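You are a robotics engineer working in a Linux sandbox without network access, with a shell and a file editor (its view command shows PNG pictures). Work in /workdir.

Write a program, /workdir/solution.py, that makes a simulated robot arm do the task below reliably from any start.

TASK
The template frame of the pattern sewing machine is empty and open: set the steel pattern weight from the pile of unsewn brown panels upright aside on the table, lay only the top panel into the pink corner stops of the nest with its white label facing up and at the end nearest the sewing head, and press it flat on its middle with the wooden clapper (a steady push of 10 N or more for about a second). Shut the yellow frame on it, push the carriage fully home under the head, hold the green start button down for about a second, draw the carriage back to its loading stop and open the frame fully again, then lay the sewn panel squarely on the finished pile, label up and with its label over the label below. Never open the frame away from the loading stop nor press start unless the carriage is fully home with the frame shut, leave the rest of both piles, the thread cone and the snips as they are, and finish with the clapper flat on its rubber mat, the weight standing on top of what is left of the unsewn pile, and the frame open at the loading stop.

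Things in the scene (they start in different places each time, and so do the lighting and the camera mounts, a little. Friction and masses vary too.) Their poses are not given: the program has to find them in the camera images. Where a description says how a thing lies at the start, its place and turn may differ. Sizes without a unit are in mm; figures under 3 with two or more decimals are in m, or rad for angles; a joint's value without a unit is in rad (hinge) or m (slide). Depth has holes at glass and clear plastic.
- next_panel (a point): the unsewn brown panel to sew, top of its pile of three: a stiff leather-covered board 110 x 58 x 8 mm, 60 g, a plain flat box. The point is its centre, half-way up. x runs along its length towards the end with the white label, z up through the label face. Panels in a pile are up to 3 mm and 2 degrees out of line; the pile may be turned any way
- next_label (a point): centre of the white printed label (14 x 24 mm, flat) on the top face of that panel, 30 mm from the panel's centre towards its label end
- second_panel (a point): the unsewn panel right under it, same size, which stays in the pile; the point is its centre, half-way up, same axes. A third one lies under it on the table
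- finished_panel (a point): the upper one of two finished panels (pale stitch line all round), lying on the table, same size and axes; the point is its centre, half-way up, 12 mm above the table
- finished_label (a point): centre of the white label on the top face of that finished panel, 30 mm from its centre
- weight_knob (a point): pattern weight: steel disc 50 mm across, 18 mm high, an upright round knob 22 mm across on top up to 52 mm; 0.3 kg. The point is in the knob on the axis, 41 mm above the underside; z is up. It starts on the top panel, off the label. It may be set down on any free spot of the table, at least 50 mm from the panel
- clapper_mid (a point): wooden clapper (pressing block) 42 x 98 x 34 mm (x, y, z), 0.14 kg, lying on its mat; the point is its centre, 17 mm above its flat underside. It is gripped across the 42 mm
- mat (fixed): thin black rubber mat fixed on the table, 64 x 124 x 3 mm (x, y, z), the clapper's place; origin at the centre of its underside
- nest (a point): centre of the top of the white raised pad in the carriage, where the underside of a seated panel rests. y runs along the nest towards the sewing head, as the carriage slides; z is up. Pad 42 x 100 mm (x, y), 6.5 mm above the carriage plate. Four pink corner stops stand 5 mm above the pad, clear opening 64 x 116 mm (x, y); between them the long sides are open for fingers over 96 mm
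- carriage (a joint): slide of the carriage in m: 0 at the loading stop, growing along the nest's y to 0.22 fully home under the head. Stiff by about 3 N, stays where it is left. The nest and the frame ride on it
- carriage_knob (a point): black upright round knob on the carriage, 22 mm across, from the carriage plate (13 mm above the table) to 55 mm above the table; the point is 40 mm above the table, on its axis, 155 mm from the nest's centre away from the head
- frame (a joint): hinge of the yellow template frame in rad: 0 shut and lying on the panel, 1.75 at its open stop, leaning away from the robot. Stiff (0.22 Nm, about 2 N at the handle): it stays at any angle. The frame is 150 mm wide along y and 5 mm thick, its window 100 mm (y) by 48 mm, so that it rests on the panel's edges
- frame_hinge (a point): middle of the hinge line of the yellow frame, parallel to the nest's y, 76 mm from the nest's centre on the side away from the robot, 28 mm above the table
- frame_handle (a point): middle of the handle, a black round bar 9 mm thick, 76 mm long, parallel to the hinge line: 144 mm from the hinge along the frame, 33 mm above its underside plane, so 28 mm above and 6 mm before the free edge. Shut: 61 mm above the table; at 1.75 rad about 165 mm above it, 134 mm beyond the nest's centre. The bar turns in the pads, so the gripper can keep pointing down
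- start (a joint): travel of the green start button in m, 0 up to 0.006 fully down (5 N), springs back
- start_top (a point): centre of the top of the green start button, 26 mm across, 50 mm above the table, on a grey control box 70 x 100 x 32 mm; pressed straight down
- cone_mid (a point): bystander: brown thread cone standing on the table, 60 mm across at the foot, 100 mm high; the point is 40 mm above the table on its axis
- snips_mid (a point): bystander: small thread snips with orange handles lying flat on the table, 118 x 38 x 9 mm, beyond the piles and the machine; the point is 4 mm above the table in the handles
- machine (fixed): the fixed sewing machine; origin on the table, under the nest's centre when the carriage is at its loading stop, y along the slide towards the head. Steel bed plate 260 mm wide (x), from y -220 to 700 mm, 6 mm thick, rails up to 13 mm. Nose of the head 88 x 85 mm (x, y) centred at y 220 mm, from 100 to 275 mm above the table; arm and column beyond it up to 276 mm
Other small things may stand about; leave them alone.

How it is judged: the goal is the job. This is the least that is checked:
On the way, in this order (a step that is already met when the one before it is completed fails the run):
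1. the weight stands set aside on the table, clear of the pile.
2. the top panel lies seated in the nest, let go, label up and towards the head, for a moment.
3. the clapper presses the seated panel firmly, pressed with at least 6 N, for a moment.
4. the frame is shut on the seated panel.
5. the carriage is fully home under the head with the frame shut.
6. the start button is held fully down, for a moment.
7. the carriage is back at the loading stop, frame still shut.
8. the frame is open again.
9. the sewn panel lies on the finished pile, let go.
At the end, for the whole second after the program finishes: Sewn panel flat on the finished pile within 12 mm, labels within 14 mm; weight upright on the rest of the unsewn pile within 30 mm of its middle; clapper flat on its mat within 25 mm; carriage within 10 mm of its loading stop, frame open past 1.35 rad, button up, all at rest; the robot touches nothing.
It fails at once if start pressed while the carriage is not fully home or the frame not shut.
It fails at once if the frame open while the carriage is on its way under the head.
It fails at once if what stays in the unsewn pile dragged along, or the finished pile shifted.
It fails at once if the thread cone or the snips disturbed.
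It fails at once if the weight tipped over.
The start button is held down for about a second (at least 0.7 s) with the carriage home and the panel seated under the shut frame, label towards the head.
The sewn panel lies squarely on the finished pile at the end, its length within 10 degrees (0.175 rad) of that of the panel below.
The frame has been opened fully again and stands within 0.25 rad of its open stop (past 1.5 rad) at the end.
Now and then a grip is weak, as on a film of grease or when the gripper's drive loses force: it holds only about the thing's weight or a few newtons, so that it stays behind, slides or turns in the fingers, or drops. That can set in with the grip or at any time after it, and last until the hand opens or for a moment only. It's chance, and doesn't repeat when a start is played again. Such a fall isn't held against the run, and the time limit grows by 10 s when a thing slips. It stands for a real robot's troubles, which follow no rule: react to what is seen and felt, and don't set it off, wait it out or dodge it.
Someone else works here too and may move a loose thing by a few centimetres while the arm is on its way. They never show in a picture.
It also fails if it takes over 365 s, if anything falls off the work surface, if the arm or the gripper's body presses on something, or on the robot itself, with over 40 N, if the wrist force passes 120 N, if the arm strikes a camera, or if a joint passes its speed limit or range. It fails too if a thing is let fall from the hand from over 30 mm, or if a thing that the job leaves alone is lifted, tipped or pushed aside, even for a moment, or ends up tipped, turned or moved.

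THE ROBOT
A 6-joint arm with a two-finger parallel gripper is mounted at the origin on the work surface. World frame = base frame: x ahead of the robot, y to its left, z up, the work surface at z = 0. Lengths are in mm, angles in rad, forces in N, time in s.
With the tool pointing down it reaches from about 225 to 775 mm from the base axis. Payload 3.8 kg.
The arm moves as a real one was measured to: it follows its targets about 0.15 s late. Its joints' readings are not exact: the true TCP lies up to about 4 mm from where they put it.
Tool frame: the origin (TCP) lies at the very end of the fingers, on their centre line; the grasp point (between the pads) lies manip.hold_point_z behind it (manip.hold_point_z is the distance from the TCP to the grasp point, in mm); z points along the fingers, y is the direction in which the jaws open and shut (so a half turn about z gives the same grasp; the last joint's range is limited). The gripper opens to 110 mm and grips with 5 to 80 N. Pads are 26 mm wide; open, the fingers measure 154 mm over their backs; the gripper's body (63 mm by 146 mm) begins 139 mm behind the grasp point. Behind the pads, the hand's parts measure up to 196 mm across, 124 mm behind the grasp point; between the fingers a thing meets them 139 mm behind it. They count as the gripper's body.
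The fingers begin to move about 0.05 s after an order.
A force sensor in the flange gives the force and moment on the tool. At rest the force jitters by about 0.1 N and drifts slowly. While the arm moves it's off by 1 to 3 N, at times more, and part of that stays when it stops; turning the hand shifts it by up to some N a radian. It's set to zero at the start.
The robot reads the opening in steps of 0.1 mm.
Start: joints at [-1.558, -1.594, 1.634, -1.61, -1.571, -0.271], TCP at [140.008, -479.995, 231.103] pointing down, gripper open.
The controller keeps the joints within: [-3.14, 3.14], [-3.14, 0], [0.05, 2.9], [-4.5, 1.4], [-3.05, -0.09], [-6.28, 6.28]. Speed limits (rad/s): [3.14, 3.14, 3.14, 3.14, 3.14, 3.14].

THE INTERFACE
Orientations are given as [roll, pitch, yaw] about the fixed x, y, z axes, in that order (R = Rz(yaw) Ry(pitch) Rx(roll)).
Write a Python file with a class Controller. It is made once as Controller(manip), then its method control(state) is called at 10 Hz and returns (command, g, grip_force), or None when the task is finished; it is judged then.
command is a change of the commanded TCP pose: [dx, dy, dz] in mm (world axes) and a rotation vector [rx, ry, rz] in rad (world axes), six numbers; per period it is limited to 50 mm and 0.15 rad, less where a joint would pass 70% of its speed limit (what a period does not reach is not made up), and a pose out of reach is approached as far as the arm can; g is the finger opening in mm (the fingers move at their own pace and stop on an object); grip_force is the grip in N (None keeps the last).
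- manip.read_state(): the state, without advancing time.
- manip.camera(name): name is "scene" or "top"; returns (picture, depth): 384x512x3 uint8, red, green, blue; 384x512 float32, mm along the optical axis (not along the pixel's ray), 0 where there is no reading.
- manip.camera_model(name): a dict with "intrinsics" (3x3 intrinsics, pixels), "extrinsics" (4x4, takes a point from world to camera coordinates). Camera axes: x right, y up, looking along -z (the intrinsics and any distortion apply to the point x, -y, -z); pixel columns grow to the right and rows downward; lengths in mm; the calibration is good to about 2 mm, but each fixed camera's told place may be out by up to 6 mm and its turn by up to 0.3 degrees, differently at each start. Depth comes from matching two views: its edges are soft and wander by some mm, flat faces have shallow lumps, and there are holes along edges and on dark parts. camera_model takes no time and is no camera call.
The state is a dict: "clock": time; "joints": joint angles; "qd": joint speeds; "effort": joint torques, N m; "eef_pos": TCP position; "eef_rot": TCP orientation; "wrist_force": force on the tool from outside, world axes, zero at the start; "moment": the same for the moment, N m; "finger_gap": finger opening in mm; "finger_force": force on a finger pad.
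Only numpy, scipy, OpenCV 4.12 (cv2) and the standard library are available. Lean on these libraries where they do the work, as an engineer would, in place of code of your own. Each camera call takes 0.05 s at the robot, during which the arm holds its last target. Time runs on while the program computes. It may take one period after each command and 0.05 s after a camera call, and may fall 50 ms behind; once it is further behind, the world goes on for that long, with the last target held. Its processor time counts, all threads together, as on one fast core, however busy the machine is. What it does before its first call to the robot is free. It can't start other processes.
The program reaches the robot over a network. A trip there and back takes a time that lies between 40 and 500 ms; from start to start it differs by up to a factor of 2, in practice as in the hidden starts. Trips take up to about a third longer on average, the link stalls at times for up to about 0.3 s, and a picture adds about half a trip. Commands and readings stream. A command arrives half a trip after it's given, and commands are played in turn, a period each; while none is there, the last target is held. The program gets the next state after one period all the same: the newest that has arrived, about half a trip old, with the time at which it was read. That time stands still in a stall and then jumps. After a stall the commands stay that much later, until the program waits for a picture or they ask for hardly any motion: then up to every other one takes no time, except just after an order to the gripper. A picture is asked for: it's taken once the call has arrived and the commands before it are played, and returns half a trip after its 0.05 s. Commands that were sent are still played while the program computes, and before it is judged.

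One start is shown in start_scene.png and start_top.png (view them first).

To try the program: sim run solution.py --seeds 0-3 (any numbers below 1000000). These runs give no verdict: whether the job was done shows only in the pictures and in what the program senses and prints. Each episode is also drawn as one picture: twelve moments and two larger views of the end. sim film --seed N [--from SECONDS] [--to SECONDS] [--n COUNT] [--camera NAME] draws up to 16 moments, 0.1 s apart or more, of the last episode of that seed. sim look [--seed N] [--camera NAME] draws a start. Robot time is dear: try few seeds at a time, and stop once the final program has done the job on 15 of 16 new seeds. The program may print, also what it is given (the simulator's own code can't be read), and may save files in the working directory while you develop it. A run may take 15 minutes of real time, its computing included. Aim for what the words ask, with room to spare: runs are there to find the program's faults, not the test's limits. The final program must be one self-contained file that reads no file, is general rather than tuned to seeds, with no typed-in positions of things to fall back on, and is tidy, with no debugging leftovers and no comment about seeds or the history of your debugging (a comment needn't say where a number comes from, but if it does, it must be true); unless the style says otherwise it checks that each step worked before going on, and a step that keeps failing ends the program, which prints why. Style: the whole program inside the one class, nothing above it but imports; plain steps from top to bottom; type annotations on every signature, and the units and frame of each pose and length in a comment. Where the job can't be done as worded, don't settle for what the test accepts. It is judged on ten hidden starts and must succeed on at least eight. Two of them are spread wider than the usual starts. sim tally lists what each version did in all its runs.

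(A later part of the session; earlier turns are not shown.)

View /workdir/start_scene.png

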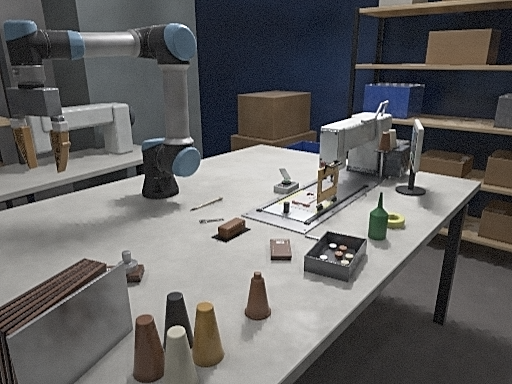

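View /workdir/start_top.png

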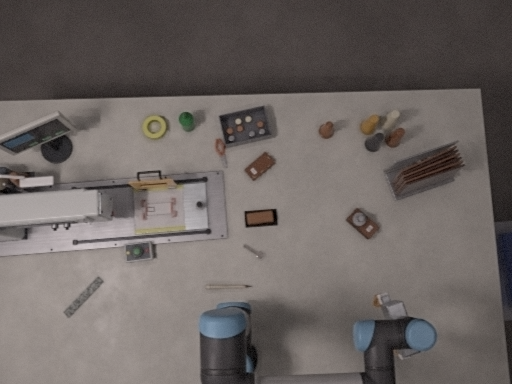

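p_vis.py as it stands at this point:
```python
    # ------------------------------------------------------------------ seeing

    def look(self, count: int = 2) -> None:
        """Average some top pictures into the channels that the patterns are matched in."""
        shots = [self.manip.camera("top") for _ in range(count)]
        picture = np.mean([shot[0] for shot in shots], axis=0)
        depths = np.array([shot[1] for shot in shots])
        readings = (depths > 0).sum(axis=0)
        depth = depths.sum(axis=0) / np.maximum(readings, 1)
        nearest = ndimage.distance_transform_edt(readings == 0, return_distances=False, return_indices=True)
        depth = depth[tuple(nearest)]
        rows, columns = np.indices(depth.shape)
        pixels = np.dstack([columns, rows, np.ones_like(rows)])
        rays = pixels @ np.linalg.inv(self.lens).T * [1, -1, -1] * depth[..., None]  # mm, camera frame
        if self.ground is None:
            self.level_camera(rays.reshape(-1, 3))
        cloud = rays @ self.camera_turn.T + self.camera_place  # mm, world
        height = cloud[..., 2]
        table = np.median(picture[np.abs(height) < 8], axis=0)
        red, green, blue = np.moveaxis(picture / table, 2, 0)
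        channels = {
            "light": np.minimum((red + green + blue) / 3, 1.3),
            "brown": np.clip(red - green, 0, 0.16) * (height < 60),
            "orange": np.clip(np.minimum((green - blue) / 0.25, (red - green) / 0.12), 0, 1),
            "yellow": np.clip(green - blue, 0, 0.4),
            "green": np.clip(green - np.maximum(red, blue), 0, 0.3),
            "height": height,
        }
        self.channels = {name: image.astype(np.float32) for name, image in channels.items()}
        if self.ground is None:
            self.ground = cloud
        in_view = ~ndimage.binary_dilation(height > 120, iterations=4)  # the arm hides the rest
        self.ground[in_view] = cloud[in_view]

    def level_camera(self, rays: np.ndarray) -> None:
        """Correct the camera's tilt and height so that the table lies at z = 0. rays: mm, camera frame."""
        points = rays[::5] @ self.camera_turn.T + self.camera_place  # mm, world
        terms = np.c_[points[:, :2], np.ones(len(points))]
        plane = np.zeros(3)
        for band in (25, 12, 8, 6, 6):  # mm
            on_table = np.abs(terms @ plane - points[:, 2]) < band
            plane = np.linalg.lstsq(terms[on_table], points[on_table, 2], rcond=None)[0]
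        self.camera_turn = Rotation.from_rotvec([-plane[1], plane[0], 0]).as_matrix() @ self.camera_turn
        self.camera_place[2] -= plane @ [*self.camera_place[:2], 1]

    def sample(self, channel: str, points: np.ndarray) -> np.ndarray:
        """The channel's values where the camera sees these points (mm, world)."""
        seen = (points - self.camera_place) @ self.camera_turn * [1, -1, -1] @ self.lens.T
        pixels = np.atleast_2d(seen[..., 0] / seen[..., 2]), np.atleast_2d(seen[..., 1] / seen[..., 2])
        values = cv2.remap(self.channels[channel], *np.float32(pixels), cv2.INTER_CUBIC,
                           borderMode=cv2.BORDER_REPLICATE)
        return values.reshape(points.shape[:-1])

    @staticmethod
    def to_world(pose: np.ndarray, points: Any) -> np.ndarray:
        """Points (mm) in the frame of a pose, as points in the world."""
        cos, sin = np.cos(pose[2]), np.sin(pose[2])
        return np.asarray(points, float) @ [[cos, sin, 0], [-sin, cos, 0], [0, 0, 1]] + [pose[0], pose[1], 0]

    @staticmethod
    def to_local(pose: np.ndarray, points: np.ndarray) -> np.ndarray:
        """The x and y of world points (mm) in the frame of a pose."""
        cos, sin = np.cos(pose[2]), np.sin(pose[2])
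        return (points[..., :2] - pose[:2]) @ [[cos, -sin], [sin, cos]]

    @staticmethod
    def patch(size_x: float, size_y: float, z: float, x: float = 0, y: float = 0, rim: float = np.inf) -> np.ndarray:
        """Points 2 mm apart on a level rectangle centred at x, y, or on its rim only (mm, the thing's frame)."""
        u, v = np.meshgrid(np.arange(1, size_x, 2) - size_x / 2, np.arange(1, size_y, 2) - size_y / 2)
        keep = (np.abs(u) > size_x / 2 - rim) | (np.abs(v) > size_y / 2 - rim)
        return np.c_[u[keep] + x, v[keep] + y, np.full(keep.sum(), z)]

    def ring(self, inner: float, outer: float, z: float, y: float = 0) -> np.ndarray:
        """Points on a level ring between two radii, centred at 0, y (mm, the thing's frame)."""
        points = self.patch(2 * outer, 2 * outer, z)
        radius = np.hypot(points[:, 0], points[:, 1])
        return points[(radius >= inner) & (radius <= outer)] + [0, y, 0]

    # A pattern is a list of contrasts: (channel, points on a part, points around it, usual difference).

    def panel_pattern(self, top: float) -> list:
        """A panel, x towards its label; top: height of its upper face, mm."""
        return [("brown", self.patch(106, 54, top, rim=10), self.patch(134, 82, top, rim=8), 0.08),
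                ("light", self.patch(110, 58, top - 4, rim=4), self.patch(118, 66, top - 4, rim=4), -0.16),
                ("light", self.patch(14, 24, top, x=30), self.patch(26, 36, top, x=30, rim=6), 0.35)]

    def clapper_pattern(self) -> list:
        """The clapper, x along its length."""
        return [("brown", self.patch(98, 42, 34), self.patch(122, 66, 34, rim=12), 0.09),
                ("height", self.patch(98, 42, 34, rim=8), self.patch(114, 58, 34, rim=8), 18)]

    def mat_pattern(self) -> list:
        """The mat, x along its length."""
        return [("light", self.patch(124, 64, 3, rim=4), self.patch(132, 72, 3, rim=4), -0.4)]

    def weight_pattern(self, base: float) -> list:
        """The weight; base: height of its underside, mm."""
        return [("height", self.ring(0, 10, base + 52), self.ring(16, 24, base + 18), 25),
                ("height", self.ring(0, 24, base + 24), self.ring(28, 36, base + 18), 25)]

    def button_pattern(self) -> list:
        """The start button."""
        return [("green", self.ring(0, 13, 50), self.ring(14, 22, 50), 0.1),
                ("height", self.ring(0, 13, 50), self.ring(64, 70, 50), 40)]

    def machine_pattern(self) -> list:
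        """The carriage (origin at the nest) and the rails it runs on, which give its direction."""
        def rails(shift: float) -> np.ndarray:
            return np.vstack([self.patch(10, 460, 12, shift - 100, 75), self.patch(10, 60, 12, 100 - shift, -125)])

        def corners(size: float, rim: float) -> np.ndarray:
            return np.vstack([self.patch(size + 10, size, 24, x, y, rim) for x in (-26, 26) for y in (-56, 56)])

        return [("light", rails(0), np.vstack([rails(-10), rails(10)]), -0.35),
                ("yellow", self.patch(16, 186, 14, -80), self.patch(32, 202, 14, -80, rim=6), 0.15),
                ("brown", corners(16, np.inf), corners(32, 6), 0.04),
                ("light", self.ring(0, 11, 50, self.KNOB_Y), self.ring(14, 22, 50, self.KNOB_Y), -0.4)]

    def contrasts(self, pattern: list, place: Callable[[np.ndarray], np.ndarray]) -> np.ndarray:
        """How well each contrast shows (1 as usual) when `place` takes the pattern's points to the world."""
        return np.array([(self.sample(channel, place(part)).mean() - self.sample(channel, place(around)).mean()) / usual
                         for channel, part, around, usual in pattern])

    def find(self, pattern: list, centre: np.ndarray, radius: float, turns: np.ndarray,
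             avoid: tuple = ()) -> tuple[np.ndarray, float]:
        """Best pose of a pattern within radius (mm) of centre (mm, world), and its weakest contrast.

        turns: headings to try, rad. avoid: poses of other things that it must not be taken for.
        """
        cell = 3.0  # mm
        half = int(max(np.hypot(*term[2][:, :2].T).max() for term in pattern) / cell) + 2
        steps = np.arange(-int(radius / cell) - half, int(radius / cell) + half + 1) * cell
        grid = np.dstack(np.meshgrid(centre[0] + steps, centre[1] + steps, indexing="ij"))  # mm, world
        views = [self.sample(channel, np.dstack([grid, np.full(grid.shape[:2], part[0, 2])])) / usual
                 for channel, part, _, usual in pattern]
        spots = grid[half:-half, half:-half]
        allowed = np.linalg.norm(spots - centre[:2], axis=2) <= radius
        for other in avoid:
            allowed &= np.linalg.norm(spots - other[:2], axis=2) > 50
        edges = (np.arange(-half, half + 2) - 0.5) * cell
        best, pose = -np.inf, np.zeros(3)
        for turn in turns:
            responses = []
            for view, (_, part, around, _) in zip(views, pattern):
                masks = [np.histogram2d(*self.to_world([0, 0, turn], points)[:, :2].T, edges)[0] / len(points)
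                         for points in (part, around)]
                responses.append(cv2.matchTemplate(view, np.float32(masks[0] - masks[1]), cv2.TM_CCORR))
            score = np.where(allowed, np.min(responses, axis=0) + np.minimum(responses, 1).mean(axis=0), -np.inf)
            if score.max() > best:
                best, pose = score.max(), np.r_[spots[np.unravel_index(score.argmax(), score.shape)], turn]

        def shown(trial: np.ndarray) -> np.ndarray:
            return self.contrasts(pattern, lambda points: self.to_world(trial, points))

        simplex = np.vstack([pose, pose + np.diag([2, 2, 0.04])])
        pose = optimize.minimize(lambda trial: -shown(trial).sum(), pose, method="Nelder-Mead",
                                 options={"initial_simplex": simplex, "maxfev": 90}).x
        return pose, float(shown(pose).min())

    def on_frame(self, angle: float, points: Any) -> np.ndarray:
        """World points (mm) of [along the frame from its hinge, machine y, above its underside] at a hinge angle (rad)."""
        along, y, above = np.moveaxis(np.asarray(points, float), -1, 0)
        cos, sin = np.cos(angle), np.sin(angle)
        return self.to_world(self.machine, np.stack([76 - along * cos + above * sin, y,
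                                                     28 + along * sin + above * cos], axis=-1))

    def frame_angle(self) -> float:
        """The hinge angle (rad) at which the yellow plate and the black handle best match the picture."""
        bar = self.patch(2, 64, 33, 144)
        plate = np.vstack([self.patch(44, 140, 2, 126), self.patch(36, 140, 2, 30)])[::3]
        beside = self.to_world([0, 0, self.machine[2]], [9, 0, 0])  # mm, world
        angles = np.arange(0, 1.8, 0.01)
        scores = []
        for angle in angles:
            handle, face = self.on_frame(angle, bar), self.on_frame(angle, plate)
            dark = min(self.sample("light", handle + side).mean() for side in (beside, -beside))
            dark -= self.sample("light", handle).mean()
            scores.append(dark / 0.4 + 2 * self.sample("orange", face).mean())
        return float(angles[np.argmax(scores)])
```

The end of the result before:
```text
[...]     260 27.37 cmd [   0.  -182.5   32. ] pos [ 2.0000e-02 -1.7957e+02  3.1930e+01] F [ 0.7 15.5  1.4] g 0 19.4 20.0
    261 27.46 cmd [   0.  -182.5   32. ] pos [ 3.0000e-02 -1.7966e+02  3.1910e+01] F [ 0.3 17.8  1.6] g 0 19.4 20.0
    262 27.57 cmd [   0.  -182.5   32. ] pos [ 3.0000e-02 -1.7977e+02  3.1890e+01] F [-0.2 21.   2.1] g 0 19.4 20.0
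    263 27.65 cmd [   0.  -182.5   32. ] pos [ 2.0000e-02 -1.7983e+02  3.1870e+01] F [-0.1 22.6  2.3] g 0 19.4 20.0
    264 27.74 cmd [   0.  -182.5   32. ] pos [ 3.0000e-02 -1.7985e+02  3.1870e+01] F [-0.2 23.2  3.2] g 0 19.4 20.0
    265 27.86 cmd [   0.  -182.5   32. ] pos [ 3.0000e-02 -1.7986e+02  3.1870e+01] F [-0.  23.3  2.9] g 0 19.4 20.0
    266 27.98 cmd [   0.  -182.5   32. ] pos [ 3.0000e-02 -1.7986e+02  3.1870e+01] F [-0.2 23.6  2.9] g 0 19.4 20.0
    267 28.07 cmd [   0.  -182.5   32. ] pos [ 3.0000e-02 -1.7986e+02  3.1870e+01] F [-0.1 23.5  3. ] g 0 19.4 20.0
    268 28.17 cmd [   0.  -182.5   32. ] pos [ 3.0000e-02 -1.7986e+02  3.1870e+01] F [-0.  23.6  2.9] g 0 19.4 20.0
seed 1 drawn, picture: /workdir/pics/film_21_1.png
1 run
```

```bash
cd /workdir; cat > p_head.py <<'E'
from dataclasses import dataclass
from typing import Any, Callable, Generator, Optional

import cv2
import numpy as np
from scipy import ndimage, optimize
from scipy.spatial.transform import Rotation


class Controller:
    """Sews one panel on the pattern sewing machine; the steps are listed in `job`.

    Lengths are in mm, angles in rad, forces in N, times in s. The hand always points down.
    World frame: the robot's base frame as the top camera sees it, the table at z = 0.
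    Machine frame: origin on the table under the nest at the loading stop, y towards the head,
    x away from the robot. A pose is [x, y, heading of the thing's x axis] in the world frame.
    The hand's yaw is the world heading of the pads' width; the jaws close across it.
    """

E
cat > p_main.py <<'E'
    Steps = Generator[np.ndarray, None, Any]  # yields one [dx, dy, dz, dyaw] (mm, rad, world) a period

    KNOB_Y = -155.0  # mm, machine frame: the carriage knob at the loading stop
    KNOB_GAP = 19.4  # mm, the finger opening read with the soft pads shut on the 22 mm knob
    STROKE = 220.0  # mm, the carriage's travel
    NEST_Z = 19.5  # mm, world: top of the nest's pad
    HANDLE = (144.0, 0.0, 33.0)  # mm: along the frame, machine y, above the frame's underside
    GATE = (-80.0, -130.0, 0.0)  # mm, machine frame: the way to the nest, clear of the knob and the open frame
    TRAVEL_Z = 130.0  # mm, world: least height of the empty hand on its way
    REACH = 800.0  # mm from the base axis: how far out things are looked for
    ARM_STIFFNESS = 8.6  # N per mm that the hand is commanded into something rigid
    PAD_STIFFNESS = 18.0  # N per mm that the hand is read to be inside something rigid
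    SEEN = 0.4  # least contrast at which a pattern counts as found
    ATTEMPTS = 4

    class Retry(Exception):
        """A step did not work; it may be tried again."""

    @dataclass
    class Thing:
        """A loose thing that the robot carries."""
        name: str
        pattern: Callable[[float], list]  # its look, given the height of its top (mm, world)
        height: float  # mm
        width: float  # mm between the jaws
        depth: float  # mm that the fingertips go below its top
        radius: float  # mm, of a circle around it
        period: float  # rad, the turn after which it looks the same; 0 if it is round
        pose: np.ndarray  # mm, rad, world: where it was last known to be
        top: float  # mm, world
        dropped: bool = False

    def __init__(self, manip: Any) -> None:
        self.manip = manip
        model = manip.camera_model("top")
        camera = np.linalg.inv(model["extrinsics"])
        self.lens = np.asarray(model["intrinsics"])  # pixels
        self.camera_turn = camera[:3, :3]  # camera frame to world
        self.camera_place = camera[:3, 3].copy()  # mm, world
        self.channels: dict[str, np.ndarray] = {}
        self.ground: Optional[np.ndarray] = None  # mm, world: the point seen at each pixel, without the arm

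        self.state: dict = {}
        self.offset = np.zeros(3)  # mm, world axes: the TCP as the arm reads it, minus the TCP in the world
        self.target = np.zeros(4)  # mm, rad, world: the commanded TCP and yaw
        self.opening = 110.0  # mm
        self.grip_force = 20.0  # N
        self.lag = 1.0  # s from an order until its effect is read
        self.grip_gap: Optional[float] = None  # mm, the opening read when the present grip was taken
        self.held: Optional[Controller.Thing] = None
        self.twist = 0.0  # rad, the hand's yaw minus the held thing's heading
        self.travel: Optional[float] = 0.0  # mm, the carriage's place on its slide; None if not known
        self.steps = self.job()

    def control(self, state: dict) -> Optional[tuple[np.ndarray, float, float]]:
        self.state = state
        try:
            change = next(self.steps)
        except StopIteration:
            print("The job is done.")
            return None
        except (RuntimeError, self.Retry) as error:
            print(f"Stopped: {error}")
            return None
        return np.r_[change[:3], 0.0, 0.0, change[3]], self.opening, self.grip_force

    # ------------------------------------------------------------------ the job

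    def job(self) -> Steps:
        self.target = np.r_[self.state["eef_pos"], self.state["eef_rot"][2]]
        self.rest = self.target.copy()  # mm, rad, world: from here the arm hides nothing
        yield from self.attempt("find the things", self.survey)
        yield from self.attempt("feel for the machine", self.calibrate)
        yield from self.attempt("set the weight aside", self.set_weight_aside)
        yield from self.attempt("lay the panel into the nest", self.load_panel)
        yield from self.attempt("press the panel", self.press_panel)
        yield from self.attempt("put the clapper back", self.return_clapper)
        yield from self.attempt("shut the frame", self.shut_frame)
        yield from self.attempt("push the carriage home", lambda: self.slide_carriage(self.STROKE))
        yield from self.attempt("press start", self.press_start)
        yield from self.attempt("draw the carriage back", lambda: self.slide_carriage(0.0))
        yield from self.attempt("open the frame", self.open_frame)
        yield from self.attempt("lay the panel on the finished pile", self.unload_panel)
        yield from self.attempt("put the weight back", self.return_weight)
        yield from self.attempt("check the finished work", self.review)

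    def attempt(self, name: str, step: Callable[[], Steps]) -> Steps:
        """Do a step; if it does not work, free the hand and try again."""
        for _ in range(self.ATTEMPTS):
            try:
                return (yield from step())
            except self.Retry as error:
                reason = str(error)
            print(f"Could not {name}: {reason}")
            yield from self.recover()
        raise RuntimeError(f"could not {name} in {self.ATTEMPTS} attempts; in the last, {reason}")

    def recover(self) -> Steps:
        """Put down what is still in the hand, let go and rise."""
        self.grip_gap = None
        yield from self.settle()
        if self.held is not None and self.state["finger_gap"] > self.held.width - 7:
            yield from self.move(z=self.position()[2] + 4)
            yield from self.feel([0, 0, -1], self.target[2], speed=8)
        if self.held is not None:
            self.held.dropped = True
        yield from self.release()
        yield from self.move(z=max(self.target[2] + 40, self.TRAVEL_Z) if self.target[2] < 180 else self.target[2])

    def survey(self) -> Steps:
        """Find everything in the first pictures, and time the link while the fingers shut."""
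        self.look(3)
        base = np.zeros(2)  # mm, world
        self.machine = self.require("machine", self.machine_pattern(), base, self.REACH, np.arange(-0.6, 0.61, 0.04))
        self.button = self.require("start button", self.button_pattern(), self.machine, 400, self.turns(0))
        clapper = self.require("clapper", self.clapper_pattern(37) + self.mat_pattern(), base, self.REACH,
                               self.turns(np.pi), least=0.2)
        self.mat = self.require("mat", self.mat_pattern(), clapper, 40, self.turns(np.pi))
        piles: list[np.ndarray] = []
        for _ in range(2):
            piles.append(self.require("pile", self.panel_pattern(20), base, self.REACH, self.turns(2 * np.pi),
                                      avoid=(self.mat, self.machine, *piles), least=0.3))
        weights = [self.find(self.weight_pattern(76), pile, 50, self.turns(0)) for pile in piles]
        unsewn = int(weights[1][1] > weights[0][1])
        if weights[unsewn][1] < self.SEEN:
            raise self.Retry("the weight is on neither pile")
        self.unsewn, self.finished = piles[unsewn], piles[1 - unsewn]
        self.weight = self.Thing("weight", self.weight_pattern, 52, 22, 22, 25, 0, weights[unsewn][0], 76)
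        self.panel = self.Thing("panel", self.panel_pattern, 8, 58, 5.5, 62, 2 * np.pi, self.unsewn, 24)
        self.clapper = self.Thing("clapper", self.clapper_pattern, 34, 42, 20, 54, np.pi, clapper, 37)

        yield from self.wait(0.3)
        start, gap = self.state["clock"], self.state["finger_gap"]
        self.opening = 0.0 if gap > 50 else 100.0
        while abs(self.state["finger_gap"] - gap) < 2 and self.state["clock"] < start + 2:
            yield from self.tick(self.target)
        self.lag = self.state["clock"] - start

    def calibrate(self) -> Steps:
        """Draw the carriage to its stop, and tie the arm's readings to the picture by feeling the nest and the knob."""
        along, across = self.machine[2] + np.pi / 2, self.machine[2]  # rad, world
        axes = self.to_world([0, 0, self.machine[2]], np.eye(3))  # the machine's axes in the world
        self.opening = 0.0
        yield from self.travel_to(self.machine, self.nearest_yaw(along))
        pad = yield from self.touch(self.NEST_Z + 7, 14)
        self.shift_readings([0, 0, pad - self.NEST_Z])

        # The hand stands off towards the stop, so that shutting it cannot push the carriage towards the head.
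        yield from self.move(z=75)
        self.opening = 76.0
        yield from self.move(self.on_machine(0, self.KNOB_Y - 12), yaw=self.nearest_yaw(across))
        yield from self.lower_around(55, 20)
        zero = yield from self.tare()
        yield from self.shut(0.0, 20)
        stop = yield from self.feel(-axes[1], 60, speed=7, threshold=10, zero=zero)
        if stop is None or not self.KNOB_GAP - 3 < self.state["finger_gap"] < 72:
            raise self.Retry("the carriage's loading stop was not felt")
        knob = stop + axes[1] * (self.state["finger_gap"] - self.KNOB_GAP) / 2  # mm, world
        self.opening = 64.0
        yield from self.move(knob, speed=60)
        yield from self.settle()
        yield from self.move(yaw=self.nearest_yaw(along))

        zero = yield from self.tare()
        yield from self.shut(0.0, 20)
        for _ in range(5):
            push = (self.force() - zero) @ axes[0]
            error = push / self.ARM_STIFFNESS  # mm, machine x
            if abs(push) > 8:
                error += np.sign(push) * max(self.state["finger_gap"] - self.KNOB_GAP, 0) / 2
            if abs(error) < 0.3:
                break
            yield from self.move(self.target[:3] + error * axes[0], speed=30)
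            yield from self.settle()
        if abs(error) > 1 or abs(self.state["finger_gap"] - self.KNOB_GAP) > 2:
            raise self.Retry("the hand did not centre on the carriage knob")
        knob = self.target[:3] + error * axes[0]
        yield from self.release()

        yield from self.look_at(self.weight.pose, 170)
        self.machine = self.require("machine", self.machine_pattern(), self.machine, 70, self.machine[2:])
        self.shift_readings((knob - self.on_machine(0, self.KNOB_Y)) * [1, 1, 0])

    def set_weight_aside(self) -> Steps:
        yield from self.locate(self.weight)
        if not self.weight_is_aside():
            spot = self.free_spot()
            yield from self.pick(self.weight)
            yield from self.carry(spot, 0)
            yield from self.put_down(0)
            yield from self.locate(self.weight)
        if not self.weight_is_aside():
            raise self.Retry("the weight does not stand on the table clear of the pile")

    def weight_is_aside(self) -> bool:
        return self.distance_to_panel(self.unsewn, self.weight.pose) > self.weight.radius + 55 and self.weight.top < 62

    def load_panel(self) -> Steps:
        yield from self.locate(self.panel)
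        if not (yield from self.panel_is_seated()):
            yield from self.pick(self.panel)
            yield from self.carry(self.nest(), self.NEST_Z + 5)
            yield from self.enter_nest()
            yield from self.put_down(self.NEST_Z, above=3.5)
            yield from self.locate(self.panel)
            if not (yield from self.panel_is_seated()):
                raise self.Retry("the panel is not seated")

    def enter_nest(self) -> Steps:
        """Lower the held panel just below the tops of the corner stops, shifting it while it lands on one."""
        seated = self.NEST_Z + self.panel.height - self.panel.depth  # mm, world: the fingertips
        for x, y in ((0, 0), (0, 4), (0, -4), (0, 8), (0, -8), (3, 2), (-3, -2), (3, -2), (-3, 2)):  # mm, machine frame
            yield from self.move(self.on_machine(x, y), z=seated + 9)
            zero = yield from self.tare()
            yield from self.move(z=seated + 3, speed=15)
            yield from self.settle()
            if (self.force() - zero)[2] < 2:
                return
            yield from self.move(z=seated + 9, speed=30)
        yield from self.move(self.machine)
        raise self.Retry("the panel does not go in between the corner stops")

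    def panel_is_seated(self) -> Steps:
        """Whether the panel was seen in the nest and feels as low as when it lies flat on the pad."""
        if not self.is_at(self.panel, self.nest(), 6, 0.1):
            return False
        yield from self.feel_top(self.panel)
        return self.panel.top < self.NEST_Z + self.panel.height + 1.2

    def press_panel(self) -> Steps:
        """Press the panel's middle with the clapper, which stays in the hand."""
        yield from self.locate(self.clapper)
        yield from self.pick(self.clapper)
        face = self.NEST_Z + self.panel.height  # mm, world
        yield from self.carry(np.r_[self.panel.pose[:2], self.nest()[2]], face)
        landed = face + self.clapper.height - self.clapper.depth  # mm, world: the fingertips
        yield from self.move(z=landed + 24)
        zero = yield from self.tare()
        yield from self.move(z=landed + 4, speed=40)
        if (yield from self.feel([0, 0, -1], 9, zero=zero)) is None:
            raise self.Retry("the clapper slides in the fingers")
        for _ in range(3):
            yield from self.move(z=self.target[2] - (16 - (self.force() - zero)[2]) / self.ARM_STIFFNESS)
            yield from self.settle()
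            if (yield from self.hold(zero, 12, 1.0)):
                return
        raise self.Retry("the clapper gives way under the push")

    def return_clapper(self) -> Steps:
        if self.held is None:
            yield from self.locate(self.clapper)
            yield from self.pick(self.clapper)
        yield from self.carry(self.mat, 3)
        yield from self.put_down(3)
        yield from self.locate(self.clapper)
        if not self.is_at(self.clapper, self.mat, 12, 0.25):
            raise self.Retry("the clapper is not on its mat")

    def shut_frame(self) -> Steps:
        yield from self.look_at(self.machine, 280)
        angle = self.frame_angle()
        if angle > 1.2:
            self.panel.pose = self.require("panel", self.panel_pattern(27), self.machine, 30, self.turns(2 * np.pi))
            if not self.is_at(self.panel, self.nest(), 6, 0.1):
                raise RuntimeError("the panel has left the nest")
        yield from self.swing_frame(angle, 0.02)
        self.opening = 0.0
        handle = self.on_frame(0, self.HANDLE)  # mm, world
        yield from self.move(handle, yaw=self.nearest_yaw(self.machine[2]))
        top = yield from self.touch(handle[2] + 16, 18, threshold=7)
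        yield from self.move(z=90)
        if abs(top - handle[2] - 4.5) > 3.5:
            raise self.Retry("the frame does not lie flat on the panel")

    def open_frame(self) -> Steps:
        if self.frame_moved:
            yield from self.look_at(self.machine, 280)
        angle = self.frame_angle() if self.frame_moved else 0.0
        self.frame_moved = True
        yield from self.swing_frame(angle, 1.735)
        yield from self.look_at(self.machine, 280)
        if self.frame_angle() < 1.6:
            raise self.Retry("the frame is not fully open")

    def swing_frame(self, start: float, end: float) -> Steps:
        """Take the handle and lead it round the hinge from one angle to another (rad), then let go."""
        def fingertips(angle: float) -> np.ndarray:
            return np.r_[self.on_frame(angle, self.HANDLE) - [0, 0, 13], yaw]  # mm, rad, world

        if self.travel != 0:
            raise RuntimeError("the carriage is not at its loading stop")
        yaw = self.nearest_yaw(self.machine[2] + np.pi / 2)
        self.opening = 27.0
        bar = self.on_frame(start, self.HANDLE)  # mm, world
        yield from self.move(z=max(self.target[2], bar[2] + 35))
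        yield from self.move(bar, yaw=yaw)
        yield from self.lower_around(bar[2] + 4.5, 17.5)
        yield from self.grip(9, 20)
        for share in self.ramp(1 + 2 * abs(end - start)):
            yield from self.tick(fingertips(start + share * (end - start)))
        yield from self.settle()
        yield from self.release(extra=18)
        yield from self.move(z=self.target[2] + 48)

    def slide_carriage(self, goal: float) -> Steps:
        """Lead the carriage by its knob against the end stop at goal (mm along the slide)."""
        if self.travel is None:
            yield from self.look_at(self.machine, 360)
            self.travel = self.carriage_travel()
        self.opening = 46.0
        yield from self.move(self.on_machine(0, self.KNOB_Y + self.travel), yaw=self.nearest_yaw(self.machine[2]))
        yield from self.lower_around(55, 22)
        zero = yield from self.tare()
        self.travel = None
        yield from self.grip(22, 25)
        sense = 1 if goal > 0 else -1
        yield from self.move(self.on_machine(0, self.KNOB_Y + goal - 4 * sense), speed=130)
        yield from self.settle()
        stop = yield from self.feel(self.to_world([0, 0, self.machine[2]], [0, sense, 0]), 11, threshold=10, zero=zero)
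        if stop is None or abs(self.to_local(self.machine, stop)[1] - self.KNOB_Y - goal) > 3:
            raise self.Retry("the carriage did not meet its end stop")
        yield from self.move(stop)
        yield from self.release()
        self.travel = goal
        self.frame_moved = False
        yield from self.move(z=90)

    def press_start(self) -> Steps:
        if self.travel != self.STROKE:
            raise RuntimeError("the carriage is not home")
        self.opening = 0.0
        yield from self.move(self.button)
        yield from self.move(z=54)
        zero = yield from self.tare()
        bottom = yield from self.feel([0, 0, -1], 16, threshold=9, zero=zero)
        if bottom is None or abs(bottom[2] - 44) > 3:
            raise self.Retry("the button did not go fully down")
        if not (yield from self.hold(zero, 7, 0.5)):
            raise self.Retry("the button was not kept down")
        yield from self.move(z=90)

    def unload_panel(self) -> Steps:
        if self.is_at(self.panel, self.nest(), 10, 0.2):
            yield from self.look_at(self.finished, 170)
            self.finished = self.require("finished pile", self.panel_pattern(16), self.finished, 60,
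                                         self.finished[2] + np.arange(-0.6, 0.61, 0.1), least=0.3)
        yield from self.locate(self.panel)
        yield from self.pick(self.panel)
        yield from self.carry(self.finished, 16)
        yield from self.put_down(16)
        yield from self.locate(self.panel)
        if not self.is_at(self.panel, self.finished, 6, 0.1):
            raise self.Retry("the panel does not lie squarely on the finished pile")

    def return_weight(self) -> Steps:
        if self.distance_to_panel(self.unsewn, self.weight.pose) > 40:
            yield from self.look_at(self.unsewn, 170)
            self.unsewn = self.require("unsewn pile", self.panel_pattern(16), self.unsewn, 60,
                                       self.unsewn[2] + np.arange(-0.6, 0.61, 0.1), least=0.3)
        yield from self.locate(self.weight)
        yield from self.pick(self.weight)
        yield from self.carry(self.unsewn, 16)
        yield from self.put_down(16)
        yield from self.locate(self.weight)
        if not self.is_at(self.weight, self.unsewn, 14):
            raise self.Retry("the weight does not stand on the middle of the pile")

    def review(self) -> Steps:
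        """From the rest pose, see that the clapper and the weight are still in their places."""
        yield from self.travel_to(self.rest, self.target[3])
        yield from self.settle()
        self.look()
        if not (self.spot(self.clapper) and self.is_at(self.clapper, self.mat, 16, 0.35)):
            yield from self.return_clapper()
        elif not (self.spot(self.weight) and self.is_at(self.weight, self.unsewn, 18)):
            yield from self.return_weight()

    # ------------------------------------------------------------------ handling loose things

    def locate(self, thing: Thing) -> Steps:
        """Stand beside a thing and find it afresh: it may have been moved or dropped."""
        nearest = 280 if self.in_machine(thing.pose) else 170  # mm
        for distance in (nearest, nearest + 130):
            yield from self.look_at(thing.pose, distance)
            if self.spot(thing):
                return
        thing.dropped = True
        raise self.Retry(f"the {thing.name} is not to be seen")

    def spot(self, thing: Thing) -> bool:
        """Update a thing's pose and height from the last picture; False if it is not there."""
        searches = [(60, ())]  # mm around its last place, poses to avoid
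        if thing.dropped:
            piles = (self.unsewn, self.finished) if thing is not self.weight else ()
            searches = [(130, piles), (60, ())]
        for radius, avoid in searches:
            pose, contrast = self.find(thing.pattern(thing.top), thing.pose, radius, self.turns(thing.period), avoid)
            if contrast > (0.6 if avoid else self.SEEN):
                face = self.ring(0, 5, thing.top) if thing is self.weight else self.patch(80, 30, thing.top)
                thing.top = float(np.median(self.sample("height", self.to_world(pose, face))))
                if thing.top > 100:
                    thing.top = thing.height
                    continue
                thing.pose = self.find(thing.pattern(thing.top), pose, 6, pose[2:])[0]
                thing.dropped = False
                return True
        return False

    def feel_top(self, thing: Thing) -> Steps:
        """Measure the height of a thing's top with the shut fingers."""
        self.opening = 0.0
        yield from self.travel_to(thing.pose, self.nearest_yaw(thing.pose[2]) if thing.period else self.target[3])
        thing.top = yield from self.touch(thing.top + 10, 21)
        yield from self.move(z=thing.top + 8)

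    def pick(self, thing: Thing) -> Steps:
        if np.linalg.norm(self.target[:2] - thing.pose[:2]) > 1:
            yield from self.feel_top(thing)
        yield from self.open_to(thing.width + (20 if self.in_machine(thing.pose) else 30))
        yield from self.lower_around(thing.top, thing.depth)
        yield from self.grip(thing.width, 30)
        self.held, self.twist = thing, self.target[3] - thing.pose[2]

    def carry(self, goal: np.ndarray, surface: float) -> Steps:
        """Carry the held thing over a pose, just clear of all on the way and of the surface there (mm, world)."""
        thing = self.held
        route = self.route(goal)
        floor = max(thing.top - thing.height, surface, self.highest_along(route, thing.radius + 12, thing))
        yield from self.move(z=floor + thing.height + 10, speed=80)  # clear even if it hangs by its very top
        yield from self.settle()
        yaw = self.nearest_yaw(goal[2] + self.twist, thing.period) if thing.period else self.target[3]
        leaving = self.in_machine(route[0])
        for point in route[1:-1]:
            yield from self.move(point, yaw=None if leaving else yaw, speed=220)
        yield from self.move(goal, yaw=yaw, speed=220)

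    def put_down(self, surface: float, above: float = 5.0) -> Steps:
        """Set the held thing on a surface (mm, world), feeling for it from `above` mm higher, and let go."""
        thing = self.held
        zero = yield from self.tare()
        yield from self.move(z=min(self.target[2], surface + thing.height - thing.depth + above), speed=60)
        yield from self.settle()
        contact = yield from self.feel([0, 0, -1], above + 5, speed=4, zero=zero)
        if contact is None:
            raise self.Retry(f"the {thing.name} met no firm support")
        yield from self.move(z=contact[2] - 0.2)
        yield from self.release()
        thing.top = surface + thing.height

    def is_at(self, thing: Thing, goal: np.ndarray, distance: float, angle: float = np.pi) -> bool:
        """Whether a thing was last seen within a distance (mm) and an angle (rad) of a pose."""
        period = thing.period or np.pi
        turn = (thing.pose[2] - goal[2] + period / 2) % period - period / 2
        return bool(np.linalg.norm(thing.pose[:2] - goal[:2]) <= distance and abs(turn) <= angle)

    def distance_to_panel(self, panel: np.ndarray, points: np.ndarray) -> np.ndarray:
        """Level distance (mm) of world points from the outline of a panel at a pose."""
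        return np.linalg.norm(np.maximum(np.abs(self.to_local(panel, points)) - [55, 29], 0), axis=-1)

    def free_spot(self) -> np.ndarray:
        """A pose for the weight on bare table near its pile, with room around it and out of the arm's ways."""
        cell = 4.0  # mm
        steps = np.arange(-360, 361, cell)
        grid = np.dstack(np.meshgrid(self.unsewn[0] + steps, self.unsewn[1] + steps, [0.0], indexing="ij"))  # mm, world
        height = self.sample("height", grid, self.first_channels)
        edges = ndimage.gaussian_gradient_magnitude(self.sample("light", grid, self.first_channels), 1.0)
        taken = (np.abs(ndimage.uniform_filter(height, 3)) > 13) | (edges > 0.022)
        taken |= (np.abs(self.to_local(self.machine, grid) - [0, 240]) < [130, 460]).all(axis=2)
        room = ndimage.distance_transform_edt(~taken) * cell  # mm
        radius = np.linalg.norm(grid, axis=2)
        usable = (room > 45) & (radius > 330) & (radius < 700) & (grid[..., 0] > 200)
        for pile in (self.unsewn, self.finished, self.mat):
            usable &= self.distance_to_panel(pile, grid) > 95
        cost = np.linalg.norm(grid[..., :2] - self.weight.pose[:2], axis=2) + 4 * np.maximum(85 - room, 0)
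        for pile in (self.unsewn, self.finished, self.mat):
            cost += 2 * np.maximum(100 - self.distance_to_leg(grid, pile, self.on_machine(*self.GATE[:2])), 0)
        candidates = grid[usable][np.argsort(cost[usable])][:600:15]
        if len(candidates) == 0:
            raise self.Retry("there is no free spot for the weight")
        climbs = [max(self.highest_along([self.weight.pose, spot], 37, self.weight), 30) for spot in candidates]
        return candidates[np.argmin(np.sort(cost[usable])[:600:15] + 3 * np.array(climbs))]

    # ------------------------------------------------------------------ finding the way

    def on_machine(self, x: float, y: float) -> np.ndarray:
        """The world point (mm) on the table under x, y (mm, machine frame)."""
        return self.to_world(self.machine, [x, y, 0])

    def nest(self) -> np.ndarray:
        """The pose of a seated panel, its label towards the head."""
        return self.machine + [0, 0, np.pi / 2]

    def in_machine(self, point: np.ndarray) -> bool:
        """Whether a world point (mm) lies past the gate, near the frame and the head."""
        return bool(self.to_local(self.machine, point)[1] > self.GATE[1] + 10)

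    def route(self, goal: np.ndarray) -> list:
        """Level waypoints (mm, world) from the hand to a goal, through the gate if they lie on its two sides."""
        here = self.target[:2].copy()
        if self.in_machine(here) == self.in_machine(goal):
            return [here, goal[:2]]
        return [here, self.on_machine(*self.GATE[:2])[:2], goal[:2]]

    @staticmethod
    def distance_to_leg(points: np.ndarray, start: np.ndarray, end: np.ndarray) -> np.ndarray:
        """Level distance (mm) of points from the straight way between two others (mm, world)."""
        leg, relative = end[:2] - start[:2], points[..., :2] - start[:2]
        share = np.clip(relative @ leg / max(leg @ leg, 1e-6), 0, 1)
        return np.linalg.norm(relative - share[..., None] * leg, axis=-1)

    def highest_along(self, route: list, margin: float, carried: Optional[Thing] = None) -> float:
        """Height (mm, world) of the highest thing within margin (mm) of a route, the frame and the head aside."""
        points = self.ground[self.ground[..., 2] > 12]  # mm, world
        x, y = self.to_local(self.machine, points).T
        keep = ~((x > -130) & (x < 180) & (y > -100))
        if carried is not None:
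            keep &= np.linalg.norm(points[:, :2] - carried.pose[:2], axis=1) > carried.radius + 10
        points = points[keep]
        distance = np.min([self.distance_to_leg(points, *leg) for leg in zip(route, route[1:])], axis=0)
        least = self.NEST_Z + 5 if any(self.in_machine(point) for point in route) else 12.0
        return float(points[distance < margin, 2].max(initial=least))

    def travel_to(self, goal: np.ndarray, yaw: float) -> Steps:
        """Bring the empty hand over a world point (mm), above everything on the way."""
        route = self.route(goal)
        height = max(self.TRAVEL_Z, self.highest_along(route, 100) + 30)  # mm, world
        if self.target[2] < height:
            yield from self.move(z=height)
        for point in route[1:-1]:
            yield from self.move(point, yaw=None if self.in_machine(route[0]) else yaw)
        yield from self.move(goal, z=height if len(route) == 2 and not self.in_machine(goal) else None, yaw=yaw)

    def look_at(self, point: np.ndarray, distance: float) -> Steps:
        """Take a picture with the hand a distance (mm) to the right of a world point (mm), where it hides none of it."""
        radius = np.clip(np.hypot(*point[:2]) - 20, 380, 560)  # mm
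        bearing = np.arctan2(point[1], point[0]) - distance / radius  # rad, world
        stand = radius * np.array([np.cos(bearing), np.sin(bearing)])  # mm, world
        if np.linalg.norm(stand - self.target[:2]) > 20 or self.target[2] < self.TRAVEL_Z - 10:
            yield from self.travel_to(stand, self.target[3])
            yield from self.wait(0.2)
        self.look()

    def nearest_yaw(self, heading: float, period: float = np.pi) -> float:
        """Of the yaws (rad, world) a period apart from a heading, the nearest that keeps the last joint well in range."""
        yaws = heading + period * np.arange(-8, 9)
        yaws = yaws[np.abs(yaws - np.pi) < 4]
        return float(yaws[np.argmin(np.abs(yaws - self.target[3]))])

    # ------------------------------------------------------------------ moving and feeling

    def position(self) -> np.ndarray:
        """The TCP as last read (mm, world)."""
        return self.state["eef_pos"] - self.offset

    def force(self) -> np.ndarray:
        """The force on the hand (N, world axes), with the sensor's drifting zero."""
        return np.asarray(self.state["wrist_force"])

    def shift_readings(self, error: Any) -> None:
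        """Allow for the arm reading its TCP too far by an error (mm, world axes)."""
        self.offset += error
        self.target[:3] -= error

    def tick(self, target: np.ndarray) -> Steps:
        """Command a TCP and yaw (mm, rad, world) for one period, and watch the grip."""
        change, self.target = target - self.target, np.array(target)
        yield change
        if self.held is not None:
            self.held.pose = np.r_[self.position()[:2], self.target[3] - self.twist]
        if self.grip_gap is not None and abs(self.state["finger_gap"] - self.grip_gap) > 5:
            raise self.Retry("the grip was lost")

    def wait(self, duration: float) -> Steps:
        end = self.state["clock"] + duration
        while self.state["clock"] < end:
            yield from self.tick(self.target)

    @staticmethod
    def ramp(duration: float) -> np.ndarray:
        """Shares of a way, one a period, that start and end gently and take a duration (s)."""
        count = int(duration * 10) + 1
        return (1 - np.cos(np.pi * np.arange(1, count + 1) / count)) / 2

    def move(self, point: Optional[np.ndarray] = None, z: Optional[float] = None, yaw: Optional[float] = None,
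             speed: float = 400.0) -> Steps:
        """Go straight over a point (mm, world), to a height (mm) and a yaw (rad), at up to speed (mm/s)."""
        start, goal = self.target.copy(), self.target.copy()
        goal[:2] = goal[:2] if point is None else point[:2]
        goal[2] = goal[2] if z is None else z
        goal[3] = goal[3] if yaw is None else yaw
        length, turn = np.linalg.norm(goal[:3] - start[:3]), abs(goal[3] - start[3])
        for share in self.ramp(max(np.pi / 2 * length / speed, np.sqrt(length / 250), np.pi / 2 * turn / 1.4)):
            yield from self.tick(start + share * (goal - start))

    def settle(self) -> Steps:
        """Wait until the arm has played its commands and stands still."""
        start = self.state["clock"]
        while self.state["clock"] < start + self.lag + 3:
            before = self.position()
            yield from self.wait(0.05)
            arrived = np.linalg.norm(self.position() - self.target[:3]) < 0.25 and np.abs(self.state["qd"]).max() < 0.02
            still = np.linalg.norm(self.position() - before) < 0.06 and np.abs(self.state["qd"]).max() < 0.02
            if arrived or (still and self.state["clock"] > start + self.lag + 0.2):
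                return

    def tare(self) -> Steps:
        """The force sensor's zero (N, world axes) once the arm stands still."""
        yield from self.settle()
        readings = []
        for _ in range(3):
            yield from self.tick(self.target)
            readings.append(self.force())
        return np.mean(readings, axis=0)

    def feel(self, direction: Any, distance: float, speed: float = 5.0, threshold: float = 5.0,
             zero: Optional[np.ndarray] = None) -> Steps:
        """Creep along a world direction, up to a distance (mm) at speed (mm/s), until a force (N) resists.

        Returns the TCP at which the contact began (mm, world), or None if there was none.
        """
        direction = np.asarray(direction, float)
        if zero is None:
            zero = yield from self.tare()
        while True:
            while distance > 0 and (zero - self.force()) @ direction < threshold:
                step = min(speed / 10, distance)
                distance -= step
                yield from self.tick(self.target + np.r_[direction * step, 0])
            yield from self.settle()
            push = (zero - self.force()) @ direction
            if push >= threshold:
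                return self.position() - direction * push / self.PAD_STIFFNESS
            if distance <= 0:
                return None

    def touch(self, start: float, distance: float, threshold: float = 5.0) -> Steps:
        """The height (mm, world) of what lies under the hand, felt for from start down over a distance (mm)."""
        yield from self.move(z=start, speed=250)
        contact = yield from self.feel([0, 0, -1], distance, threshold=threshold)
        if contact is None:
            raise self.Retry("nothing was felt under the fingers")
        return float(contact[2])

    def hold(self, zero: np.ndarray, least: float, duration: float) -> Steps:
        """Whether the hand keeps pushing down with at least a force (N) for a duration (s)."""
        end = self.state["clock"] + duration
        while self.state["clock"] < end:
            if (self.force() - zero)[2] < least:
                return False
            yield from self.tick(self.target)
        return True

    def lower_around(self, top: float, depth: float) -> Steps:
        """Lower the open fingers past a top (mm, world) by a depth (mm), stopping if one lands on something."""
        yield from self.move(z=top + 4, speed=250)
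        if (yield from self.feel([0, 0, -1], depth + 4, speed=13, threshold=6)) is not None:
            raise self.Retry("a finger landed on something")

    def open_to(self, opening: float) -> Steps:
        """Open the fingers to an opening (mm)."""
        self.opening = opening
        end = self.state["clock"] + self.lag + 2
        while self.state["finger_gap"] < opening - 3:
            if self.state["clock"] > end:
                raise self.Retry("the fingers do not open")
            yield from self.tick(self.target)

    def shut(self, opening: float, force: float) -> Steps:
        """Shut the fingers gently towards an opening (mm) with a force (N), until they stand still."""
        self.grip_force = force
        while self.opening > opening:
            self.opening = max(self.opening - 6, opening)
            yield from self.tick(self.target)
        yield from self.wait(self.lag)
        for _ in range(20):
            gap = self.state["finger_gap"]
            yield from self.wait(0.05)
            if abs(self.state["finger_gap"] - gap) < 0.15:
                return

    def grip(self, width: float, force: float) -> Steps:
        """Grip something of a width (mm) with a force (N); from here on a slip is noticed."""
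        yield from self.shut(max(width - 20, 0), force)
        if not width - 5.5 < self.state["finger_gap"] < width + 2.5:
            raise self.Retry(f"the fingers stopped at {self.state['finger_gap']:.1f} mm, not at {width:.0f} mm")
        if self.state["finger_force"] < force / 2:
            raise self.Retry("the grip feels weak")
        self.grip_gap = self.state["finger_gap"]

    def release(self, extra: float = 16.0) -> Steps:
        """Let go, opening the fingers by extra (mm)."""
        self.grip_gap, self.held = None, None
        yield from self.open_to(min(self.state["finger_gap"] + extra, 105))

E
python3 - <<'E'
s=open('p_vis.py').read()
s=s.replace('''        if self.ground is None:
            self.ground = cloud
        in_view = ~ndimage.binary_dilation(height > 120, iterations=4)  # the arm hides the rest
''','''        arm_above = 110  # mm, world
        if self.ground is None:
            self.ground, self.first_channels, arm_above = np.zeros_like(cloud), self.channels, 200
        in_view = ~ndimage.binary_dilation(height > arm_above, iterations=4)
''')
s=s.replace('''points: np.ndarray) -> np.ndarray:
        """The channel's values where the camera sees these points (mm, world)."""''','''points: np.ndarray, channels: Optional[dict] = None) -> np.ndarray:
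        """A channel's values, in the last picture or another, where the camera sees these points (mm, world)."""''').replace("cv2.remap(self.channels[channel]","cv2.remap((channels or self.channels)[channel]")
a=s.index("    def clapper_pattern");b=s.index("    def mat_pattern")
s=s[:a]+'''    def clapper_pattern(self, top: float) -> list:
        """The clapper, x along its length; top: height of its upper face, mm."""
        return [("brown", self.patch(98, 42, top - 3), self.patch(122, 66, top - 3, rim=12), 0.08),
                ("height", self.patch(98, 42, top - 3, rim=8), self.patch(114, 58, top - 3, rim=8), 18)]

'''+s[b:]
a=s.index("    def weight_pattern");b=s.index("    def button_pattern")
s=s[:a]+'''    def weight_pattern(self, top: float) -> list:
        """The weight; top: height of the top of its knob, mm."""
        return [("height", self.ring(0, 10, top), self.ring(16, 24, top - 34), 25),
                ("height", self.ring(0, 24, top - 28), self.ring(28, 36, top - 34), 25)]

'''+s[b:]
s=s.replace('''    def on_frame(''','''    def require(self, name: str, pattern: list, centre: np.ndarray, radius: float, turns: np.ndarray,
                avoid: tuple = (), least: float = SEEN) -> np.ndarray:
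        """The pose that `find` gives, if every contrast shows at least this well."""
        pose, contrast = self.find(pattern, centre, radius, turns, avoid)
        if contrast < least:
            raise self.Retry(f"the {name} is not to be seen")
        return pose

    @staticmethod
    def turns(period: float) -> np.ndarray:
        """The headings (rad) to try for a thing that looks the same after a period (rad; 0 if round)."""
        return np.arange(0, max(period, 0.1), 0.13)

    def on_frame(''')
s+='''
    def carriage_travel(self) -> float:
        """How far along its slide (mm) the picture shows the carriage, judged by its knob."""
        knob = [("light", self.ring(0, 11, 50), self.ring(14, 22, 50), -0.4),
                ("height", self.ring(0, 11, 50), self.ring(18, 26, 50), 28)]
        travels = np.arange(-4, self.STROKE + 5)
        scores = [self.contrasts(knob, lambda points: points + self.on_machine(0, self.KNOB_Y + travel))
                  for travel in travels]
        best = int(np.argmax(np.sum(scores, axis=1)))
        if scores[best].min() < self.SEEN:
            raise self.Retry("the carriage knob is not to be seen")
        return float(travels[best])
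'''
open('p_vis.py','w').write(s)
E
cat p_head.py p_main.py p_vis.py > solution.py
cat > dev_tail.py <<'E'


import pickle, sys, os, time
Base = Controller
class Controller(Base):
    def __init__(s, manip):
        s.rec={'ticks':[],'shots':[],'model':manip.camera_model('top')}
        s.id='%06d'%(abs(s.rec['model']['extrinsics'][0,3])*1e4%1e6)
        class P:
            camera_model=manip.camera_model
            read_state=manip.read_state
            def camera(_,n):
                r=manip.camera(n); s.rec['shots'].append((s.state['clock'],n,r)); return r
        super().__init__(P()); print('id',s.id); np.set_printoptions(precision=2,suppress=True,linewidth=200); s.name=''; s.weak=False
    def L(s,*a): print('%6.1f'%s.state['clock'],*a)
    def control(s,st):
        try: r=super().control(st)
        except Exception:
            import traceback; print(traceback.format_exc()); r=None
        s.rec['ticks'].append((s.name,st,s.target.copy(),s.offset.copy(),s.opening))
        w=s.grip_gap is not None and st['finger_force']<s.grip_force/2
        if w!=s.weak: s.L('  weakforce',w,st['finger_force'],st['finger_gap']); s.weak=w
        if r is None:
            s.rec['machine']=getattr(s,'machine',None)
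            pk={}
            for n,t,*_ in s.rec['ticks']: pk[n]=max(pk.get(n,0),round(float(np.linalg.norm(t['wrist_force']))))
            s.L('peaks',list(pk.values()))
            pickle.dump(s.rec,open(f'runs/{s.id}.pkl','wb'))
        return r
    def attempt(s,name,step):
        s.name=name; s.L('==',name); yield from super().attempt(name,step)
        if name.startswith('feel'): s.L('  offset',s.offset,'lag',round(s.lag,2),'machine',s.machine,'piles',s.unsewn,s.finished,'mat',s.mat)
    def spot(s,t):
        p=t.pose.copy(); r=super().spot(t); d=np.linalg.norm((t.pose-p)[:2])
        s.L('  spot',t.name,r,t.pose,'d',(t.pose-p)[:2],'top %.1f'%t.top,s.contrasts(t.pattern(t.top),lambda q:s.to_world(t.pose,q)),'MOVED' if d>8 else ''); return r
    def require(s,name,pat,c,*a,**k):
        p=super().require(name,pat,c,*a,**k)
        if s.name!='find the things': s.L('  req',name,'d',p-c,s.contrasts(pat,lambda q:s.to_world(p,q)))
        return p
    def feel(s,d,*a,**k):
        r=yield from super().feel(d,*a,**k)
        if r is not None: s.L('  felt',np.r_[s.to_local(s.machine,r),r[2]],'F',s.force())
        return r
    def grip(s,w,f):
        z=s.force(); yield from super().grip(w,f); s.L('  grip',w,'%.1f %.1f'%(s.state['finger_gap'],s.state['finger_force']),'dF',s.force()-z)
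    def frame_angle(s):
        r=super().frame_angle(); s.L('  frame',r); return r
    def enter_nest(s):
        s.L('  enter z',round(s.target[2])); yield from super().enter_nest(); s.L('  entered',s.to_local(s.machine,s.target))
    def recover(s):
        s.L('  RECOVER',s.position(),s.state['finger_gap']); yield from super().recover()
E
mkdir -p runs; cat > go.sh <<'E'
cd /workdir; cat solution.py dev_tail.py > dev.py; sim run dev.py --seeds $1 | tee -a runs/log.txt
E
chmod +x go.sh; time ./go.sh 1
```

```text
seed 1: stopped at 0.00 s: the program stopped with an error, or used up its computing time (0.0 s)
  peaks (forces smoothed over 0.04 s; joint_speed as a share of its limit): {'wrist_N': 0.0, 'joint_speed': 0.0}
  printed:
    Traceback (most recent call last):
      File "/workdir/dev.py", line 932, in __init__
        super().__init__(P()); print('id',s.id); np.set_printoptions(precision=2,suppress=True,linewidth=200); s.name=''; s.weak=False
        ~~~~~~~~~~~~~~~~^^^^^
      File "/workdir/dev.py", line 54, in __init__
        model = manip.camera_model("top")
    TypeError: make.<locals>.<lambda>() takes 1 positional argument but 2 were given
1 run

real	0m0.842s
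user	0m0.030s
sys	0m0.004s
```

```bash
cd /workdir; sed -i 's/camera_model=manip.camera_model/camera_model=staticmethod(manip.camera_model)/; s/read_state=manip.read_state/read_state=staticmethod(manip.read_state)/' dev_tail.py; time ./go.sh 1
```

```text
seed 1: ran (227.22 s, 3.79 s of it while the program computed)
  peaks (forces smoothed over 0.04 s; joint_speed as a share of its limit): {'wrist_N': 38.34, 'joint_speed': 0.57}
  printed:
    id 510617
       0.0 == find the things
       4.3 == feel for the machine
      12.0   felt [ 0.43  0.04 20.9 ] F [-8.38 -2.24 20.98]
      22.7   felt [   0.01 -178.87   34.84] F [-8.16 26.36  5.  ]
      31.7   req machine d [  2.08 -24.55   0.  ] [0.92 1.08 1.08 0.87]
      31.7   offset [3.87 1.07 1.4 ] lag 0.29 machine [534.84 180.39   0.09] piles [ 572.17 -314.34    1.63] [ 445.39 -489.16    4.17] mat [ 482.98 -162.63    1.04]
      31.7 == set the weight aside
      31.7   spot weight True [ 572.08 -337.15    0.02] d [ 3.1  -0.43] top 69.7 [1.07 1.11] 
      37.5   felt [  -8.2  -519.26   75.85] F [-3.92  2.6  17.81]
      43.2   grip 22 18.9 30.0 dF [0.01 0.92 0.17]
      51.4   felt [ 104.19 -385.7    30.61] F [-4.07  1.52 14.96]
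      53.9   spot weight True [ 668.91 -190.51    0.04] d [-3.83  4.08] top 47.8 [1.01 0.86] 
      53.9 == lay the panel into the nest
      55.6   spot panel True [ 571.76 -314.41    1.62] d [-0.41 -0.07] top 19.3 [1.06 0.99 0.87] 
      61.0   felt [  -6.47 -496.6    24.13] F [-3.85  2.16 15.91]
    Could not lay the panel into the nest: the grip feels weak
      65.5   RECOVER [ 571.76 -314.41   18.62] 56.45700000000001
      67.9   spot panel True [ 570.06 -314.26    1.61] d [-1.7   0.14] top 22.2 [1.05 1.04 0.89] 
      74.1   felt [  -8.23 -496.23   22.7 ] F [-3.28  2.54 14.43]
      78.6   grip 58 53.4 30.0 dF [ 0.3  -0.58  0.22]
      84.1   enter z 69
      86.5   entered [0. 0.]
      89.6   felt [ 0.66  0.16 20.67] F [-4.12  0.65 16.74]
      92.8   spot panel True [535.09 178.29   1.68] d [-0.39 -2.3 ] top 28.8 [1.22 1.12 1.34] 
     100.4   felt [ 0.61 -2.1  25.98] F [-3.82 -0.12 14.14]
     100.6 == press the panel
     103.8   spot clapper True [ 481.69 -161.92    1.11] d [-1.11  0.6 ] top 37.9 [1.17 1.18] 
     110.4   felt [ -82.74 -336.6    35.25] F [-6.31  1.21 15.98]
     115.8   grip 42 39.9 29.9 dF [ 0.94  0.07 -0.4 ]
     124.1   felt [ 0.94 -2.09 40.7 ] F [-7.4  -0.83 25.66]
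     126.3 == put the clapper back
     136.6   felt [ -81.94 -337.14   16.17] F [-14.15   5.77  26.74]
     139.0   spot clapper True [ 478.49 -160.47    1.03] d [-4.55  2.21] top 37.4 [1.15 1.15] 
     139.0 == shut the frame
     141.2   frame 1.62
     141.2   req panel d [ 0.44 -1.83  1.59] [1.21 1.13 1.34]
     148.2   grip 9 4.7 20.0 dF [-0.86 -0.17 -0.49]
     161.4   felt [-67.7    0.01  59.94] F [-0.3   5.12  8.77]
    Could not shut the frame: the frame does not lie flat on the panel
     161.8   RECOVER [467.06 174.38  62.64] 0.49200000000000005
     165.3   frame 0.02
     172.3   grip 9 4.7 20.0 dF [-7.02 -1.64  3.97]
     182.0   felt [-67.55   0.    60.  ] F [0.84 5.13 7.97]
    Could not shut the frame: the frame does not lie flat on the panel
     182.4   RECOVER [467.41 174.39  60.53] 0.49200000000000005
     186.0   frame 0.02
     193.2   grip 9 4.7 20.0 dF [-7.26 -1.24  4.3 ]
     203.0   felt [-67.55   0.    59.99] F [0.28 5.32 8.37]
    Could not shut the frame: the frame does not lie flat on the panel
     203.4   RECOVER [467.18 174.38  62.97] 0.49200000000000005
     206.7   frame 0.02
     213.8   grip 9 4.7 20.0 dF [-7.1  -0.98  3.51]
     223.7   felt [-67.55   0.01  59.96] F [0.72 5.77 7.5 ]
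    Could not shut the frame: the frame does not lie flat on the panel
     224.1   RECOVER [467.4  174.4   60.53] 0.49200000000000005
    Stopped: could not shut the frame in 4 attempts; in the last, the frame does not lie flat on the panel
     225.7 peaks [0, 46, 19, 18, 27, 31, 10]
seed 1 drawn, picture: /workdir/pics/film_23_1.png
1 run

real	2m12.366s
user	0m0.027s
sys	0m0.007s
```

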